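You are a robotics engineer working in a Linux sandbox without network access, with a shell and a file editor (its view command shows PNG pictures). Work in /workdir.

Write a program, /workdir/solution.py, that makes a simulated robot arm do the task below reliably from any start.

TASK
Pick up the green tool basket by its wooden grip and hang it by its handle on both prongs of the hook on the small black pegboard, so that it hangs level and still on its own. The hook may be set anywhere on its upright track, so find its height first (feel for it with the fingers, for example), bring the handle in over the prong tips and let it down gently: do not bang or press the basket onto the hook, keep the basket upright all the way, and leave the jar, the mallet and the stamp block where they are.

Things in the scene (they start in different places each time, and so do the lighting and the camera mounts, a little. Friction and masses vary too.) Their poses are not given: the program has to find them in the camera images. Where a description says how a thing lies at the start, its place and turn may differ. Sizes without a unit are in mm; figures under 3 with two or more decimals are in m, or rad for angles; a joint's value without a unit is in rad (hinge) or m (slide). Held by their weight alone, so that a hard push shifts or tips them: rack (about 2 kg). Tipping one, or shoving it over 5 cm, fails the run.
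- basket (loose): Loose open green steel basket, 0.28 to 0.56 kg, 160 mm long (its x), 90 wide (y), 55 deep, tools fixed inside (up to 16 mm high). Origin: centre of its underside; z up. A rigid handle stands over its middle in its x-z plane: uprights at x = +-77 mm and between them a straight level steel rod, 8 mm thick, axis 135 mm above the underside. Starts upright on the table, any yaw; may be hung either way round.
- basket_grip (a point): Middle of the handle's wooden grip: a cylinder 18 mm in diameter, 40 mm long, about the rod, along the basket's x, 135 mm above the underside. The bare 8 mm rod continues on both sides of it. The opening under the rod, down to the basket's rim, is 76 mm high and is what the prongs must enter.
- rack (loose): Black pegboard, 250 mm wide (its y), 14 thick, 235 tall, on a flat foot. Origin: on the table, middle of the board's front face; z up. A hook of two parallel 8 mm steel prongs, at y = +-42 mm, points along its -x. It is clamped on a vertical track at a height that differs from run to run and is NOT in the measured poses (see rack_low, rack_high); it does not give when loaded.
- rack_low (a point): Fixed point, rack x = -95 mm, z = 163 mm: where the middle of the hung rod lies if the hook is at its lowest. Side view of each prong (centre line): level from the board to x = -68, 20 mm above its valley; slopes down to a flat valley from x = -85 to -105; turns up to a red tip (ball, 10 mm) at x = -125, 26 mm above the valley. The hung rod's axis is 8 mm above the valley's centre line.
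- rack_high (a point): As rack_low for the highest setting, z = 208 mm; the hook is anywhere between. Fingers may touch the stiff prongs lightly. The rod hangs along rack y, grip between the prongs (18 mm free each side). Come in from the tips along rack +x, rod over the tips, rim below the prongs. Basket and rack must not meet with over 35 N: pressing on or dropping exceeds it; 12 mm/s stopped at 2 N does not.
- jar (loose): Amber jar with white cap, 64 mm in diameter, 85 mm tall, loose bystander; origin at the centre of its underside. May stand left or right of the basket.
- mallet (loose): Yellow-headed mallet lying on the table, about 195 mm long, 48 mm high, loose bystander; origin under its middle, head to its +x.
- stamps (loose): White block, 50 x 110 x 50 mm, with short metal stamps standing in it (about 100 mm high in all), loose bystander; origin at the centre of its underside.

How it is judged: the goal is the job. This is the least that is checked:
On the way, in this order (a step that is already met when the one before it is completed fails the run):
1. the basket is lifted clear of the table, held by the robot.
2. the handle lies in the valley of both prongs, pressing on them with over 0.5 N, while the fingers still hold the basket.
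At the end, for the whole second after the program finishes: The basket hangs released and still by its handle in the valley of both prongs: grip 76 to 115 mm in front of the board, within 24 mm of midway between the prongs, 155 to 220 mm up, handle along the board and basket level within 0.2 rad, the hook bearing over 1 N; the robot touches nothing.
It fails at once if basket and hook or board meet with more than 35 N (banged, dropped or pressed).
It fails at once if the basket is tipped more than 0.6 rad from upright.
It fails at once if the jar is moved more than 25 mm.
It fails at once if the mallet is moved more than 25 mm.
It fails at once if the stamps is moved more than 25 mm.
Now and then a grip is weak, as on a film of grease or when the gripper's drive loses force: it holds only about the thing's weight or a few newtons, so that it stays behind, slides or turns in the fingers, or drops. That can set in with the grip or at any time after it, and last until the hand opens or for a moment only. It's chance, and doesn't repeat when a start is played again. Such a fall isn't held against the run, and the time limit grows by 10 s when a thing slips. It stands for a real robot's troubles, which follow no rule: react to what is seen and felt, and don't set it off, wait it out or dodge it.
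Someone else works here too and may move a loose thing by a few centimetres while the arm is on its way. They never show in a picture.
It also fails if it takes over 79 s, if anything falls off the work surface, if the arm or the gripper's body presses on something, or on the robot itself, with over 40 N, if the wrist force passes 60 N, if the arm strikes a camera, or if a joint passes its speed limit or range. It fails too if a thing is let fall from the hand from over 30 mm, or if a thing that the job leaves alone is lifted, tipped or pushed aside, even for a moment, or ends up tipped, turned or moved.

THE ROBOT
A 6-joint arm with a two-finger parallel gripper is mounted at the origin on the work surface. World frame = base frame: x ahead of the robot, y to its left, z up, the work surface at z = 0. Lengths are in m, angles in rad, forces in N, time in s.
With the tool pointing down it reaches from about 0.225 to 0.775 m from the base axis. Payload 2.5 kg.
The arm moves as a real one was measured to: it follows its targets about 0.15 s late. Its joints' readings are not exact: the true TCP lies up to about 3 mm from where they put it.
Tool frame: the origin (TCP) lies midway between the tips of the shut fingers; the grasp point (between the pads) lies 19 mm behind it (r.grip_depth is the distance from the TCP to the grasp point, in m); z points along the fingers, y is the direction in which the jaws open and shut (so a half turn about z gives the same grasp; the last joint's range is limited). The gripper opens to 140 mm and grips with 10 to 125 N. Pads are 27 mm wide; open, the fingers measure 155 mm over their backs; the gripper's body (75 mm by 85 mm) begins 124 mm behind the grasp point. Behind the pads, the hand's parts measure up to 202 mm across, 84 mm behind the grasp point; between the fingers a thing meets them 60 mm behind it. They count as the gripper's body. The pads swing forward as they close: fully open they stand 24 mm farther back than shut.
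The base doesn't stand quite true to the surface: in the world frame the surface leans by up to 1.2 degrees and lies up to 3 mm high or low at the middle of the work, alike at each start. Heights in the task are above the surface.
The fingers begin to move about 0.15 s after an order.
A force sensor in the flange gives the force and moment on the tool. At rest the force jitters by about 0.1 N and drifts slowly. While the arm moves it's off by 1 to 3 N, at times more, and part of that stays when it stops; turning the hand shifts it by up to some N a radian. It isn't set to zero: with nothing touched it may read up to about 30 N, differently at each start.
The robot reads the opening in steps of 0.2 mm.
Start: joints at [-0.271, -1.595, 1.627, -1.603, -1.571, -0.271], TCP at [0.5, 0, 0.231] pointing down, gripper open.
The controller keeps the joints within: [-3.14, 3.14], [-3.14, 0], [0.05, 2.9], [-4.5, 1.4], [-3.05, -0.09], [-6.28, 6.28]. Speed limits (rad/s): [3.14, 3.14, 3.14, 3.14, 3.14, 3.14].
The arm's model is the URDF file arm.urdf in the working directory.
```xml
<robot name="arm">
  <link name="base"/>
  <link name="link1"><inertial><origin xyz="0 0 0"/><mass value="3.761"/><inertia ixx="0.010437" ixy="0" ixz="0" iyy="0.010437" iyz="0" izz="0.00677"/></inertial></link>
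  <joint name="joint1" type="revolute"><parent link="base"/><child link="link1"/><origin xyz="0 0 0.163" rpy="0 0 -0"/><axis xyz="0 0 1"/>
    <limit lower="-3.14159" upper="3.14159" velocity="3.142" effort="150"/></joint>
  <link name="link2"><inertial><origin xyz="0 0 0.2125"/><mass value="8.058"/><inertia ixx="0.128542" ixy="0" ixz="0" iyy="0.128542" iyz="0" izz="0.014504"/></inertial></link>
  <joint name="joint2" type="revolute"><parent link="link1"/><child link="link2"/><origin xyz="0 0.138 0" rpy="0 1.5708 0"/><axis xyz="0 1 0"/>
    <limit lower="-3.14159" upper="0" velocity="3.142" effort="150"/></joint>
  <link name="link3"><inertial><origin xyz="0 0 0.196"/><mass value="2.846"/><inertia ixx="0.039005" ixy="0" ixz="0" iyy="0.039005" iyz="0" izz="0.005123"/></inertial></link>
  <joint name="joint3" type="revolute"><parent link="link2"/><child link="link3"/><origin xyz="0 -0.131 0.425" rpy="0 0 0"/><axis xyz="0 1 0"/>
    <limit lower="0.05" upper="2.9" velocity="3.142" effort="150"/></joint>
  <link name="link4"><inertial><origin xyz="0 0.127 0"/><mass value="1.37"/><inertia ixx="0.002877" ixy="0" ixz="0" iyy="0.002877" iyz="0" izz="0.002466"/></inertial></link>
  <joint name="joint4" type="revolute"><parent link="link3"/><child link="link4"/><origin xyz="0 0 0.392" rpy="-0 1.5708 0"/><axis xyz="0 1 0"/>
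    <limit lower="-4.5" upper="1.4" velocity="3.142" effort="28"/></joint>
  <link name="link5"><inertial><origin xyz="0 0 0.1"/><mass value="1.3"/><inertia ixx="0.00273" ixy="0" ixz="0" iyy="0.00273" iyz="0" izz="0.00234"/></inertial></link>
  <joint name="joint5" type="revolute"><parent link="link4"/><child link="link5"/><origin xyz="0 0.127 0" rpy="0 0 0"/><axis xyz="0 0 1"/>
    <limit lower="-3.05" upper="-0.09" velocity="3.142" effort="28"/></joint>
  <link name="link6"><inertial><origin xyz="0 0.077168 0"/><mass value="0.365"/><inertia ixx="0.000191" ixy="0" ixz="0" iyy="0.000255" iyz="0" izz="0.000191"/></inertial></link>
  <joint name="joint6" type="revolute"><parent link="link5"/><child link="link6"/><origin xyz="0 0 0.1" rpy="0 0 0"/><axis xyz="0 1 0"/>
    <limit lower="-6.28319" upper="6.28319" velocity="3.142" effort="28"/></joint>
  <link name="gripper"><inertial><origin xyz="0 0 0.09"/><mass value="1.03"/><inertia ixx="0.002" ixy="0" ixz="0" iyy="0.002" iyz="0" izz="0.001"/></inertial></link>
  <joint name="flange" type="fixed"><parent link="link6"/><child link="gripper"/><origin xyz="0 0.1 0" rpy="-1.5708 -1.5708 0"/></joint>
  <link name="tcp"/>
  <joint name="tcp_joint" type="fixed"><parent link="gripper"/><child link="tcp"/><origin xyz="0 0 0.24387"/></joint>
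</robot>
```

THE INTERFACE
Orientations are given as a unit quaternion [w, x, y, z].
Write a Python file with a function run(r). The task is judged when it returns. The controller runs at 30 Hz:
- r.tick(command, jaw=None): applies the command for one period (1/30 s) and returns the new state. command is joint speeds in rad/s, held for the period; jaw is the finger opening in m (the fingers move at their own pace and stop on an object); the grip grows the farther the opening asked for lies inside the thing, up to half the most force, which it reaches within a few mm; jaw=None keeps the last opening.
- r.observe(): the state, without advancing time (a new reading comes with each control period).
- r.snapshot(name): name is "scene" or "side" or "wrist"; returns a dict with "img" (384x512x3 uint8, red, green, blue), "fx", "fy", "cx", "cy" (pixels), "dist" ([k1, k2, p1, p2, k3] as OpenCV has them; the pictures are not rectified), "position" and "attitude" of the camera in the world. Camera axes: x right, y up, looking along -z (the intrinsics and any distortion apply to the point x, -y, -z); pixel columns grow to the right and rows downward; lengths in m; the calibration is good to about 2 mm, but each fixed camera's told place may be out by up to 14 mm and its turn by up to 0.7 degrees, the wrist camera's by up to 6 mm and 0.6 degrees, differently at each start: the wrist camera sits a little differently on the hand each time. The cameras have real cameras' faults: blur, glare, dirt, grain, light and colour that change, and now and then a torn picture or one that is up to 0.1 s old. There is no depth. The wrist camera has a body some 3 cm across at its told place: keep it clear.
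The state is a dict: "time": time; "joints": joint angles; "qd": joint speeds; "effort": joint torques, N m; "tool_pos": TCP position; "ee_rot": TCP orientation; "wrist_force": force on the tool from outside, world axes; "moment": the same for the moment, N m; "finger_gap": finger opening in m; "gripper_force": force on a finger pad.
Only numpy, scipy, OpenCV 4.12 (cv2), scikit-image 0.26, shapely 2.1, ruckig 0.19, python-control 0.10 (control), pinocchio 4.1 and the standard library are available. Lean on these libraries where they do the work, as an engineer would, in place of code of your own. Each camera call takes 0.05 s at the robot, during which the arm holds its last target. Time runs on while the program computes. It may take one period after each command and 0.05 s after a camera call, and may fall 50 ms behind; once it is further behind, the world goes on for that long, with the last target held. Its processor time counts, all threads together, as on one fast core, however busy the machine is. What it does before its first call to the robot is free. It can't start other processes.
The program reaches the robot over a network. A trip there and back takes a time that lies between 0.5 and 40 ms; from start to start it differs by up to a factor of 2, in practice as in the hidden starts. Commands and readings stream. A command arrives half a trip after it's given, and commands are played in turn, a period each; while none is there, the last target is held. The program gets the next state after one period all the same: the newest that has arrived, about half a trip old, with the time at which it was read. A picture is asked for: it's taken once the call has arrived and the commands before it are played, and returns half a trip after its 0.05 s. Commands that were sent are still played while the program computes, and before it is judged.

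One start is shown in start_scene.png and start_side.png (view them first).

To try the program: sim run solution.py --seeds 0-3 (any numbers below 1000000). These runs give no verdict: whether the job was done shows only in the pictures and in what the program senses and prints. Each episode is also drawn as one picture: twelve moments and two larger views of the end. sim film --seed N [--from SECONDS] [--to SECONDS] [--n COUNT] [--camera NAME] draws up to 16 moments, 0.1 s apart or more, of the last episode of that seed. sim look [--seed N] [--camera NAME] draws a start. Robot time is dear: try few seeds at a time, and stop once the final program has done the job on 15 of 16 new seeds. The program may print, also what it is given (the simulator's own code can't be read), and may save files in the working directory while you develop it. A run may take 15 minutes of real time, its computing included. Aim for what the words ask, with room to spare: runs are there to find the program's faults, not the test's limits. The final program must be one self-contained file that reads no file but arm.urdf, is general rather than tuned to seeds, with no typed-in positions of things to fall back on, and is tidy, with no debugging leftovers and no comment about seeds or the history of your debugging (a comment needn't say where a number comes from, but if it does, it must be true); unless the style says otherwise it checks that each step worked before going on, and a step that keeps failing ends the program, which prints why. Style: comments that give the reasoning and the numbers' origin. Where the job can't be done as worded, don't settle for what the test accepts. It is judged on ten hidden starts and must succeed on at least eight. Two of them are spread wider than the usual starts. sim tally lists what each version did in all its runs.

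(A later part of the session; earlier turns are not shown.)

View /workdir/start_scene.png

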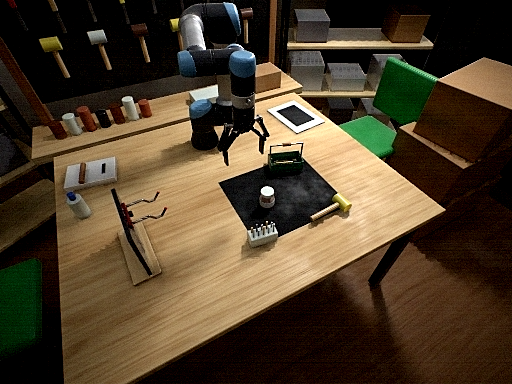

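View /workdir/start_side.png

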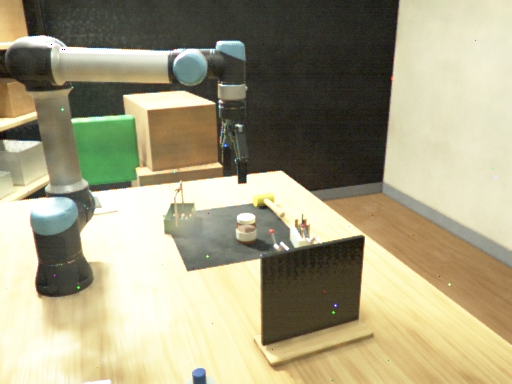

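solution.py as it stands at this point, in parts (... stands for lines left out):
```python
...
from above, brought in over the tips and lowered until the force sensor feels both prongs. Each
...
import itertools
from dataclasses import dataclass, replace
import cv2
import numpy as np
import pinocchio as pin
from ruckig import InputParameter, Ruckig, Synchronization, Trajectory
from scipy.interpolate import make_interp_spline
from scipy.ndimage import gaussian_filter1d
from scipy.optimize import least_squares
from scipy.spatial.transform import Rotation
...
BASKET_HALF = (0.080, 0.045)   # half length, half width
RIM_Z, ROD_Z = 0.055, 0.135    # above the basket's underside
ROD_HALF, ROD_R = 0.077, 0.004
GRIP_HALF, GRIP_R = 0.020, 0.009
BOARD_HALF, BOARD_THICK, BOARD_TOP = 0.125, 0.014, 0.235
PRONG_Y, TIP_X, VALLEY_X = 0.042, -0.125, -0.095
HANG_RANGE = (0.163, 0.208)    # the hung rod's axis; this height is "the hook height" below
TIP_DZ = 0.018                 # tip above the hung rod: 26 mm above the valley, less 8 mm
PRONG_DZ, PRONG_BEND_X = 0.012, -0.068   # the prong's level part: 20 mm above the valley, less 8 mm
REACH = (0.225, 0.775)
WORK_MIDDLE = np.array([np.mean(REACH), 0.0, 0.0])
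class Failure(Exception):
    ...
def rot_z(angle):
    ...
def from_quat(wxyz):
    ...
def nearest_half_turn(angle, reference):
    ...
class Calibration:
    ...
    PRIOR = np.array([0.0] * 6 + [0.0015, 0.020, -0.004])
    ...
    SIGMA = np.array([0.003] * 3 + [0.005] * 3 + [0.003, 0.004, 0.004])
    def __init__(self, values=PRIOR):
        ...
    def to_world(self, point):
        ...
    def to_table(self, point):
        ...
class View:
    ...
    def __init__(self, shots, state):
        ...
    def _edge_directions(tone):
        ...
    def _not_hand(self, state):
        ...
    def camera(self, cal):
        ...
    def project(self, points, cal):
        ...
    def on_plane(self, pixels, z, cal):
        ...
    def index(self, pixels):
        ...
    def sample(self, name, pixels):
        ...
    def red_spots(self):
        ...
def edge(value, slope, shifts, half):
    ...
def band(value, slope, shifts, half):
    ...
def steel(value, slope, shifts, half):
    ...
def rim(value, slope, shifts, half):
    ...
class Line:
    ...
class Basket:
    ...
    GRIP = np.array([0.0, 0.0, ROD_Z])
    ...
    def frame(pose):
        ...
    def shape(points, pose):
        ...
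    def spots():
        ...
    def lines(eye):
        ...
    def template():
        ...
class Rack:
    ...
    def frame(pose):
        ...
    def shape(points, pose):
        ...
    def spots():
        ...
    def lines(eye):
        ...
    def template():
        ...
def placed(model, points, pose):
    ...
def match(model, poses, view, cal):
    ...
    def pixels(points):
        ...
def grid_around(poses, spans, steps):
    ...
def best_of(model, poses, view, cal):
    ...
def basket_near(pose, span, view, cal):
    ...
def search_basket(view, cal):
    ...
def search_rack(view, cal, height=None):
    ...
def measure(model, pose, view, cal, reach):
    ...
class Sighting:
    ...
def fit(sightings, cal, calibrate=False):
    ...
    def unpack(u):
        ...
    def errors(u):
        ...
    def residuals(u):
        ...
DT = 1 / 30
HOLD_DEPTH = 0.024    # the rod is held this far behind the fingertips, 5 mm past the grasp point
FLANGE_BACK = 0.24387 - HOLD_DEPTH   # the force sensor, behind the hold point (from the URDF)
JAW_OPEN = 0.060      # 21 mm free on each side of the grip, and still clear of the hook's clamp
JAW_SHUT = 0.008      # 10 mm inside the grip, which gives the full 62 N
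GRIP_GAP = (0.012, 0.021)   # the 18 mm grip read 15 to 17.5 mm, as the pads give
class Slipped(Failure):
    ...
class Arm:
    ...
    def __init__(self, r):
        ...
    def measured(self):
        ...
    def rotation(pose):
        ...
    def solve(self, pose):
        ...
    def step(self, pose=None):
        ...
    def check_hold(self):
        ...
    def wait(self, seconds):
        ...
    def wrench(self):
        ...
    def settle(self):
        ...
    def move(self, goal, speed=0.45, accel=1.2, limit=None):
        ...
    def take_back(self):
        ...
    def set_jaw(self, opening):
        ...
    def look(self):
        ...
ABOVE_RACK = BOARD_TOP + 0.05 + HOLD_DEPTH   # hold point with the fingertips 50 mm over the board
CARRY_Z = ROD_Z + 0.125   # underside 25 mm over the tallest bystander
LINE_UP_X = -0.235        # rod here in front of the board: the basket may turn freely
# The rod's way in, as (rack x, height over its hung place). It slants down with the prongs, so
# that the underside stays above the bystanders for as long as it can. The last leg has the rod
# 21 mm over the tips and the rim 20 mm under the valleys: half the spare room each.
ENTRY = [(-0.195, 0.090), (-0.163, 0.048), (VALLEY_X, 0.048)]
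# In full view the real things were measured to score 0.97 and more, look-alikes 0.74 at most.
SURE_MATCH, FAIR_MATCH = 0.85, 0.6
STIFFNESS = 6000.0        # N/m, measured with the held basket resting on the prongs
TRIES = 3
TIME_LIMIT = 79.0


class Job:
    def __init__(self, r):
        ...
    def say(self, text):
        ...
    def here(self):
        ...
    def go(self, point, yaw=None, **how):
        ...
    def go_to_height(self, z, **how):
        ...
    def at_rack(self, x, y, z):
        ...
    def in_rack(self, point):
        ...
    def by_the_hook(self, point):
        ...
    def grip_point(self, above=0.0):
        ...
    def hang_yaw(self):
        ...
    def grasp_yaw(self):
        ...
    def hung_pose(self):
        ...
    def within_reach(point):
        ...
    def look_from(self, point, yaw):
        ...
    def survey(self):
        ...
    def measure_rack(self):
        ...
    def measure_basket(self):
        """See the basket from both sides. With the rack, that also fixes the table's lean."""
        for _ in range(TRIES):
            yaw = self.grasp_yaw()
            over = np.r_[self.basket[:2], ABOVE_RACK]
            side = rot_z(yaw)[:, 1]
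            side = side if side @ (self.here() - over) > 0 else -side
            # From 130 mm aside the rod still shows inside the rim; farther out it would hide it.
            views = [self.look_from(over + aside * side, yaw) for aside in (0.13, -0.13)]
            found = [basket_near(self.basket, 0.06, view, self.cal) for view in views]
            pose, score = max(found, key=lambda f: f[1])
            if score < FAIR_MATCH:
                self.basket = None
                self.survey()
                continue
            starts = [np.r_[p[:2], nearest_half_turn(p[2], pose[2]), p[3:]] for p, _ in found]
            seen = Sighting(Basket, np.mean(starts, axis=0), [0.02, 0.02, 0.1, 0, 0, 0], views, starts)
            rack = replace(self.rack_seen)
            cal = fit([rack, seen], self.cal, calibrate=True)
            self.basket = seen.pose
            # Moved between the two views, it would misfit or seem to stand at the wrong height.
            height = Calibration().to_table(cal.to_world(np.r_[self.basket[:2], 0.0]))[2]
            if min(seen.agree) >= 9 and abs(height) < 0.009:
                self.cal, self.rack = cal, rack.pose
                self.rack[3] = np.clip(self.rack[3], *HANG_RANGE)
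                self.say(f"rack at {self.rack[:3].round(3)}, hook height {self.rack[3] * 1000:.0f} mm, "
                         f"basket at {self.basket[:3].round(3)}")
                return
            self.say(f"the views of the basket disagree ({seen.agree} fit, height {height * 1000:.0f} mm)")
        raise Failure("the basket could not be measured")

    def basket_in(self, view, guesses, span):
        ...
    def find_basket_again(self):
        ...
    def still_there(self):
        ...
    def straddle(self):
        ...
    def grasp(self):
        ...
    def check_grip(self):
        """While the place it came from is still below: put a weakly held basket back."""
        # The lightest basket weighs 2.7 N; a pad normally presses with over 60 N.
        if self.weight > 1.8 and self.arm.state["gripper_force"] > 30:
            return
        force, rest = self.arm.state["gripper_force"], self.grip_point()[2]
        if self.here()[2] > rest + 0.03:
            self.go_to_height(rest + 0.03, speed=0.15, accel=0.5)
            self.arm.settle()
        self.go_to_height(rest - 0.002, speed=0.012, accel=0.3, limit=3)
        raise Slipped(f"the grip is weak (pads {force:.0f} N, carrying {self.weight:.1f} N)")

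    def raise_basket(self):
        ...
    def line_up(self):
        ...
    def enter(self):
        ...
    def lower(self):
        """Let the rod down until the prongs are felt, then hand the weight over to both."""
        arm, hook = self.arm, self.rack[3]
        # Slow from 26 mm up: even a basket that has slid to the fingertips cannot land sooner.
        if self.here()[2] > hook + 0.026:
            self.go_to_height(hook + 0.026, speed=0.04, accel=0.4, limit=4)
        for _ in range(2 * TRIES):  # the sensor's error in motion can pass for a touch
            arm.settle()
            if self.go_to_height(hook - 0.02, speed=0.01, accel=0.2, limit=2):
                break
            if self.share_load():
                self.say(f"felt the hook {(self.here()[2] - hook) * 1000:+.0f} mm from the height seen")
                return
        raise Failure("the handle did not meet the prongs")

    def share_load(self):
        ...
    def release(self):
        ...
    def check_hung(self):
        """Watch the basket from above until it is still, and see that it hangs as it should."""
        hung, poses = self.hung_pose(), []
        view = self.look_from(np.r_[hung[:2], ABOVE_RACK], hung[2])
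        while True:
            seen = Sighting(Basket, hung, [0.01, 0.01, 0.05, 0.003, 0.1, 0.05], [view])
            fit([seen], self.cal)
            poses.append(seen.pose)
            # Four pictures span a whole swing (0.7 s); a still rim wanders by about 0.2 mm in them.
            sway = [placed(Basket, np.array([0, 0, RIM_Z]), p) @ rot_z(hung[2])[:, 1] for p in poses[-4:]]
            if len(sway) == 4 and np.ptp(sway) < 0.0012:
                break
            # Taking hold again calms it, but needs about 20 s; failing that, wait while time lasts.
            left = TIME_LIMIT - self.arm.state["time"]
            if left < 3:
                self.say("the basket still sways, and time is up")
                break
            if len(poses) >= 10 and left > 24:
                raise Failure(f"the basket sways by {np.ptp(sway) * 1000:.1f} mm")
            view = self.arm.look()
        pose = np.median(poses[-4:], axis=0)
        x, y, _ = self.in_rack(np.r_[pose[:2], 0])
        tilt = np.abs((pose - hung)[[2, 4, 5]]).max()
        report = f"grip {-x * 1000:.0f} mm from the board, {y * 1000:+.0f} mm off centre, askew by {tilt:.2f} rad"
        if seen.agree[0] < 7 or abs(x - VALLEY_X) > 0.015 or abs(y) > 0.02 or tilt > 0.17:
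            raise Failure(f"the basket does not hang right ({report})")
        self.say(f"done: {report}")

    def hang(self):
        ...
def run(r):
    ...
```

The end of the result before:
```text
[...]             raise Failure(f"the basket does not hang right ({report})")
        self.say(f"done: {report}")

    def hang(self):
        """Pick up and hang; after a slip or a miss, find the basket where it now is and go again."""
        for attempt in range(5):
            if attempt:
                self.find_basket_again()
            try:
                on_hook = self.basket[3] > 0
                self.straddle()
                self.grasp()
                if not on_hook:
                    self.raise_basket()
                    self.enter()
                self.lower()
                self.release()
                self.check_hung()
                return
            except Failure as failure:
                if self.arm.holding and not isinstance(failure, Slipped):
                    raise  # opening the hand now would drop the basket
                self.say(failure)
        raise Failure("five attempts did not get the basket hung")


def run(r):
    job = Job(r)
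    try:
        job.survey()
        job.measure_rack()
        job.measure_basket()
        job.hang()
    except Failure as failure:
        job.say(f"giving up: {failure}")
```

```bash
cd /workdir; python3 - <<'E'
def rep(a,b):
    global s
    assert s.count(a)==1,a
    s=s.replace(a,b)
s=open('dev/task.py').read()
rep('''also fixes the table's lean."""
        for _ in range(TRIES):''','''also fixes the table's lean."""
        for attempt in range(TRIES):''')
rep('''seem to stand at the wrong height.
''','''seem to stand at the wrong height.
            # A height that shows again on a second visit is believed.
''')
rep("and abs(height) < 0.009:","and (attempt or abs(height) < 0.009):")
rep('''        if self.here()[2] > rest + 0.03:
            self.go_to_height(rest + 0.03,''','''        if self.here()[2] > rest + SLOW_ZONE:
            self.go_to_height(rest + SLOW_ZONE,''')
rep('''        # Slow from 26 mm up: even a basket that has slid to the fingertips cannot land sooner.
        if self.here()[2] > hook + 0.026:
            self.go_to_height(hook + 0.026,''','''        if self.here()[2] > hook + SLOW_ZONE:
            self.go_to_height(hook + SLOW_ZONE,''')
rep("STIFFNESS = 6000.0 ","SLOW_ZONE = HOLD_DEPTH + 0.002   # even a basket that has slid to the fingertips lands no sooner\nSTIFFNESS = 6000.0 ")
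rep('''        raise Failure("the handle did not meet the prongs")''','''        # The hand is down at the hook, so the prongs must have the basket while the pads slide on it.
        raise Slipped("the hand came down to the hook without feeling it")''')
rep('''        report = f"grip {-x * 1000:.0f} mm from the board, {y * 1000:+.0f} mm off centre, askew by {tilt:.2f} rad"''','''        report = (f"grip {-x * 1000:.0f} mm from the board, {y * 1000:+.0f} mm off centre, "
                  f"askew by {tilt:.2f} rad")''')
open('dev/task.py','w').write(s)
E
cat dev/head.py dev/vision.py dev/task.py > solution.py; sim run solution.py --seeds 200-207
```

```text
seed 200: ran (37.31 s, 1.06 s of it while the program computed)
  peaks (forces smoothed over 0.04 s; joint_speed as a share of its limit): {'wrist_N': 6.35, 'joint_speed': 0.69}
  printed:
     12.1 s  rack at [ 0.461 -0.358 -1.765], hook height 191 mm, basket at [0.559 0.185 1.12 ]
     16.9 s  lifted the basket, 5.5 N
     29.8 s  both prongs carry it: 5.8 N, 5 mm off centre
     29.8 s  felt the hook -1 mm from the height seen
     36.0 s  done: grip 97 mm from the board, +1 mm off centre, askew by 0.04 rad
seed 201: ran (37.07 s, 1.11 s of it while the program computed)
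  peaks (forces smoothed over 0.04 s; joint_speed as a share of its limit): {'wrist_N': 4.58, 'joint_speed': 0.7}
  printed:
     11.4 s  rack at [ 0.507 -0.337 -1.518], hook height 196 mm, basket at [ 0.447  0.333 -0.389]
     16.0 s  lifted the basket, 3.6 N
     29.6 s  both prongs carry it: 3.9 N, 4 mm off centre
     29.6 s  felt the hook -1 mm from the height seen
     35.8 s  done: grip 94 mm from the board, +2 mm off centre, askew by 0.02 rad
seed 202: ran (36.58 s, 1.16 s of it while the program computed)
  peaks (forces smoothed over 0.04 s; joint_speed as a share of its limit): {'wrist_N': 5.91, 'joint_speed': 0.73}
  printed:
     11.7 s  rack at [ 0.447 -0.242 -1.459], hook height 179 mm, basket at [0.572 0.267 0.676]
     16.3 s  lifted the basket, 5.1 N
     29.0 s  both prongs carry it: 5.4 N, 15 mm off centre
     29.0 s  felt the hook -1 mm from the height seen
     35.3 s  done: grip 96 mm from the board, -2 mm off centre, askew by 0.02 rad
seed 203: ran (38.53 s, 1.28 s of it while the program computed)
  peaks (forces smoothed over 0.04 s; joint_speed as a share of its limit): {'wrist_N': 5.96, 'joint_speed': 0.67}; upsets: ['basket was moved 23 mm at 12.9 s']
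  printed:
     11.7 s  rack at [ 0.549 -0.29  -1.733], hook height 180 mm, basket at [0.496 0.401 1.612]
     13.5 s  the basket is 22 mm from where it was
     17.4 s  lifted the basket, 5.7 N
     31.1 s  both prongs carry it: 5.7 N, 2 mm off centre
     31.1 s  felt the hook -2 mm from the height seen
     37.2 s  done: grip 95 mm from the board, +1 mm off centre, askew by 0.02 rad
seed 204: ran (39.35 s, 1.22 s of it while the program computed)
  peaks (forces smoothed over 0.04 s; joint_speed as a share of its limit): {'wrist_N': 5.83, 'joint_speed': 0.66}
  printed:
     13.1 s  rack at [ 0.584 -0.388 -1.736], hook height 167 mm, basket at [ 0.528  0.347 -0.247]
     17.9 s  lifted the basket, 5.3 N
     31.3 s  both prongs carry it: 5.6 N, 13 mm off centre
     31.3 s  felt the hook -1 mm from the height seen
     38.0 s  done: grip 96 mm from the board, -1 mm off centre, askew by 0.03 rad
seed 205: ran (41.18 s, 1.47 s of it while the program computed)
  peaks (forces smoothed over 0.04 s; joint_speed as a share of its limit): {'wrist_N': 5.27, 'joint_speed': 0.69}; upsets: ['basket was moved 21 mm at 14.7 s']
  printed:
     13.7 s  rack at [ 0.447 -0.411 -1.759], hook height 184 mm, basket at [ 0.56   0.443 -1.342]
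     15.4 s  the basket is 22 mm from where it was
     19.4 s  lifted the basket, 4.4 N
     33.4 s  both prongs carry it: 4.7 N, 5 mm off centre
     33.4 s  felt the hook -2 mm from the height seen
     39.9 s  done: grip 96 mm from the board, +0 mm off centre, askew by 0.01 rad
seed 206: ran (39.36 s, 1.21 s of it while the program computed)
  peaks (forces smoothed over 0.04 s; joint_speed as a share of its limit): {'wrist_N': 4.62, 'joint_speed': 0.66}; upsets: ['basket was moved 22 mm at 13.9 s']
  printed:
     12.8 s  rack at [ 0.609 -0.356 -1.675], hook height 207 mm, basket at [ 0.572  0.074 -1.222]
     14.4 s  the basket is 21 mm from where it was
     18.3 s  lifted the basket, 3.9 N
     31.7 s  both prongs carry it: 4.1 N, 1 mm off centre
     31.7 s  felt the hook -3 mm from the height seen
     38.1 s  done: grip 95 mm from the board, +1 mm off centre, askew by 0.00 rad
seed 207: ran (45.6 s, 1.81 s of it while the program computed)
  peaks (forces smoothed over 0.04 s; joint_speed as a share of its limit): {'wrist_N': 5.44, 'joint_speed': 0.73}; upsets: ['basket was moved 16 mm at 12.3 s']
  printed:
     11.6 s  rack at [ 0.392 -0.329 -1.526], hook height 202 mm, basket at [ 0.678  0.22  -1.098]
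     13.3 s  the basket is 16 mm from where it was
     18.1 s  the grip is weak (pads 9 N, carrying 1.6 N)
     25.0 s  lifted the basket, 4.5 N
     37.9 s  both prongs carry it: 4.7 N, 9 mm off centre
     37.9 s  felt the hook +1 mm from the height seen
     44.3 s  done: grip 95 mm from the board, +1 mm off centre, askew by 0.03 rad
seed 200 drawn, picture: /workdir/pics/film_40_200.png
seed 201 drawn, picture: /workdir/pics/film_40_201.png
seed 202 drawn, picture: /workdir/pics/film_40_202.png
seed 203 drawn, picture: /workdir/pics/film_40_203.png
seed 204 drawn, picture: /workdir/pics/film_40_204.png
seed 205 drawn, picture: /workdir/pics/film_40_205.png
seed 206 drawn, picture: /workdir/pics/film_40_206.png
seed 207 drawn, picture: /workdir/pics/film_40_207.png
8 run
```

```bash
cd /workdir; sim run solution.py --seeds 208-215
```

View /workdir/pics/film_40_207.png

```text
seed 208: ran (38.54 s, 1.07 s of it while the program computed)
  peaks (forces smoothed over 0.04 s; joint_speed as a share of its limit): {'wrist_N': 5.72, 'joint_speed': 0.7}
  printed:
     11.4 s  rack at [ 0.485 -0.32  -1.541], hook height 208 mm, basket at [ 0.378  0.346 -0.397]
     16.0 s  lifted the basket, 5.1 N
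     29.3 s  both prongs carry it: 5.3 N, 5 mm off centre
     29.3 s  felt the hook -2 mm from the height seen
     37.2 s  done: grip 92 mm from the board, +2 mm off centre, askew by 0.02 rad
seed 209: ran (37.46 s, 1.04 s of it while the program computed)
  peaks (forces smoothed over 0.04 s; joint_speed as a share of its limit): {'wrist_N': 4.5, 'joint_speed': 0.65}
  printed:
     11.5 s  rack at [ 0.61  -0.295 -1.867], hook height 172 mm, basket at [ 0.528  0.408 -0.977]
     16.0 s  lifted the basket, 4.6 N
     29.7 s  both prongs carry it: 4.8 N, 7 mm off centre
     29.7 s  felt the hook -1 mm from the height seen
     36.2 s  done: grip 96 mm from the board, +1 mm off centre, askew by 0.01 rad
seed 210: ran (40.09 s, 1.49 s of it while the program computed)
  peaks (forces smoothed over 0.04 s; joint_speed as a share of its limit): {'wrist_N': 5.8, 'joint_speed': 0.69}; upsets: ['basket was moved 23 mm at 14.6 s']
  printed:
     13.6 s  rack at [ 0.48  -0.396 -1.503], hook height 167 mm, basket at [0.428 0.209 0.771]
     15.2 s  the basket is 23 mm from where it was
     19.2 s  lifted the basket, 4.3 N
     32.5 s  both prongs carry it: 4.6 N, 9 mm off centre
     32.5 s  felt the hook -3 mm from the height seen
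     38.8 s  done: grip 95 mm from the board, +1 mm off centre, askew by 0.03 rad
seed 211: ran (37.52 s, 1.24 s of it while the program computed)
  peaks (forces smoothed over 0.04 s; joint_speed as a share of its limit): {'wrist_N': 5.37, 'joint_speed': 0.72}; upsets: ['basket was moved 22 mm at 12.8 s']
  printed:
     11.8 s  rack at [ 0.43  -0.295 -1.484], hook height 181 mm, basket at [0.484 0.201 0.588]
     13.4 s  the basket is 22 mm from where it was
     17.3 s  lifted the basket, 5.3 N
     29.7 s  both prongs carry it: 5.5 N, 1 mm off centre
     29.7 s  felt the hook +1 mm from the height seen
     36.2 s  done: grip 95 mm from the board, +1 mm off centre, askew by 0.01 rad
seed 212: ran (38.02 s, 1.1 s of it while the program computed)
  peaks (forces smoothed over 0.04 s; joint_speed as a share of its limit): {'wrist_N': 5.12, 'joint_speed': 0.68}
  printed:
     13.0 s  rack at [ 0.615 -0.355 -1.398], hook height 173 mm, basket at [0.532 0.014 0.207]
     17.7 s  lifted the basket, 4.4 N
     30.3 s  both prongs carry it: 4.6 N, 5 mm off centre
     30.3 s  felt the hook -3 mm from the height seen
     36.7 s  done: grip 97 mm from the board, -0 mm off centre, askew by 0.03 rad
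seed 213: ran (56.76 s, 1.57 s of it while the program computed)
  peaks (forces smoothed over 0.04 s; joint_speed as a share of its limit): {'wrist_N': 5.24, 'joint_speed': 0.68}
  printed:
     11.5 s  rack at [ 0.563 -0.331 -1.633], hook height 183 mm, basket at [ 0.498  0.318 -0.031]
     16.0 s  lifted the basket, 4.0 N
     29.3 s  both prongs carry it: 4.2 N, 4 mm off centre
     29.3 s  felt the hook +0 mm from the height seen
     37.0 s  the basket sways by 1.3 mm
     43.9 s  lifted the basket, 4.4 N
     48.0 s  both prongs carry it: 4.6 N, 10 mm off centre
     48.0 s  felt the hook +0 mm from the height seen
     55.5 s  done: grip 96 mm from the board, +1 mm off centre, askew by 0.02 rad
seed 214: ran (40.03 s, 1.3 s of it while the program computed)
  peaks (forces smoothed over 0.04 s; joint_speed as a share of its limit): {'wrist_N': 6.1, 'joint_speed': 0.72}; upsets: ['basket was moved 24 mm at 13.7 s']
  printed:
     12.6 s  rack at [ 0.371 -0.361 -1.334], hook height 196 mm, basket at [ 0.44   0.188 -1.406]
     14.5 s  the basket is 28 mm from where it was
     18.4 s  lifted the basket, 5.8 N
     32.8 s  both prongs carry it: 6.3 N, 20 mm off centre
     32.8 s  felt the hook -14 mm from the height seen
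     38.7 s  done: grip 94 mm from the board, +5 mm off centre, askew by 0.03 rad
seed 215: ran (38.23 s, 1.05 s of it while the program computed)
  peaks (forces smoothed over 0.04 s; joint_speed as a share of its limit): {'wrist_N': 5.43, 'joint_speed': 0.68}; upsets: ['basket was moved 25 mm at 13.3 s']
  printed:
     12.6 s  rack at [ 0.615 -0.368 -1.361], hook height 189 mm, basket at [ 0.478  0.022 -0.515]
     14.2 s  the basket is 25 mm from where it was
     18.0 s  lifted the basket, 5.3 N
     30.8 s  both prongs carry it: 5.6 N, 5 mm off centre
     30.8 s  felt the hook -3 mm from the height seen
     36.9 s  done: grip 96 mm from the board, -2 mm off centre, askew by 0.02 rad
seed 208 drawn, picture: /workdir/pics/film_48_208.png
seed 209 drawn, picture: /workdir/pics/film_48_209.png
seed 210 drawn, picture: /workdir/pics/film_48_210.png
seed 211 drawn, picture: /workdir/pics/film_48_211.png
seed 212 drawn, picture: /workdir/pics/film_48_212.png
seed 213 drawn, picture: /workdir/pics/film_48_213.png
seed 214 drawn, picture: /workdir/pics/film_48_214.png
seed 215 drawn, picture: /workdir/pics/film_48_215.png
8 run
```

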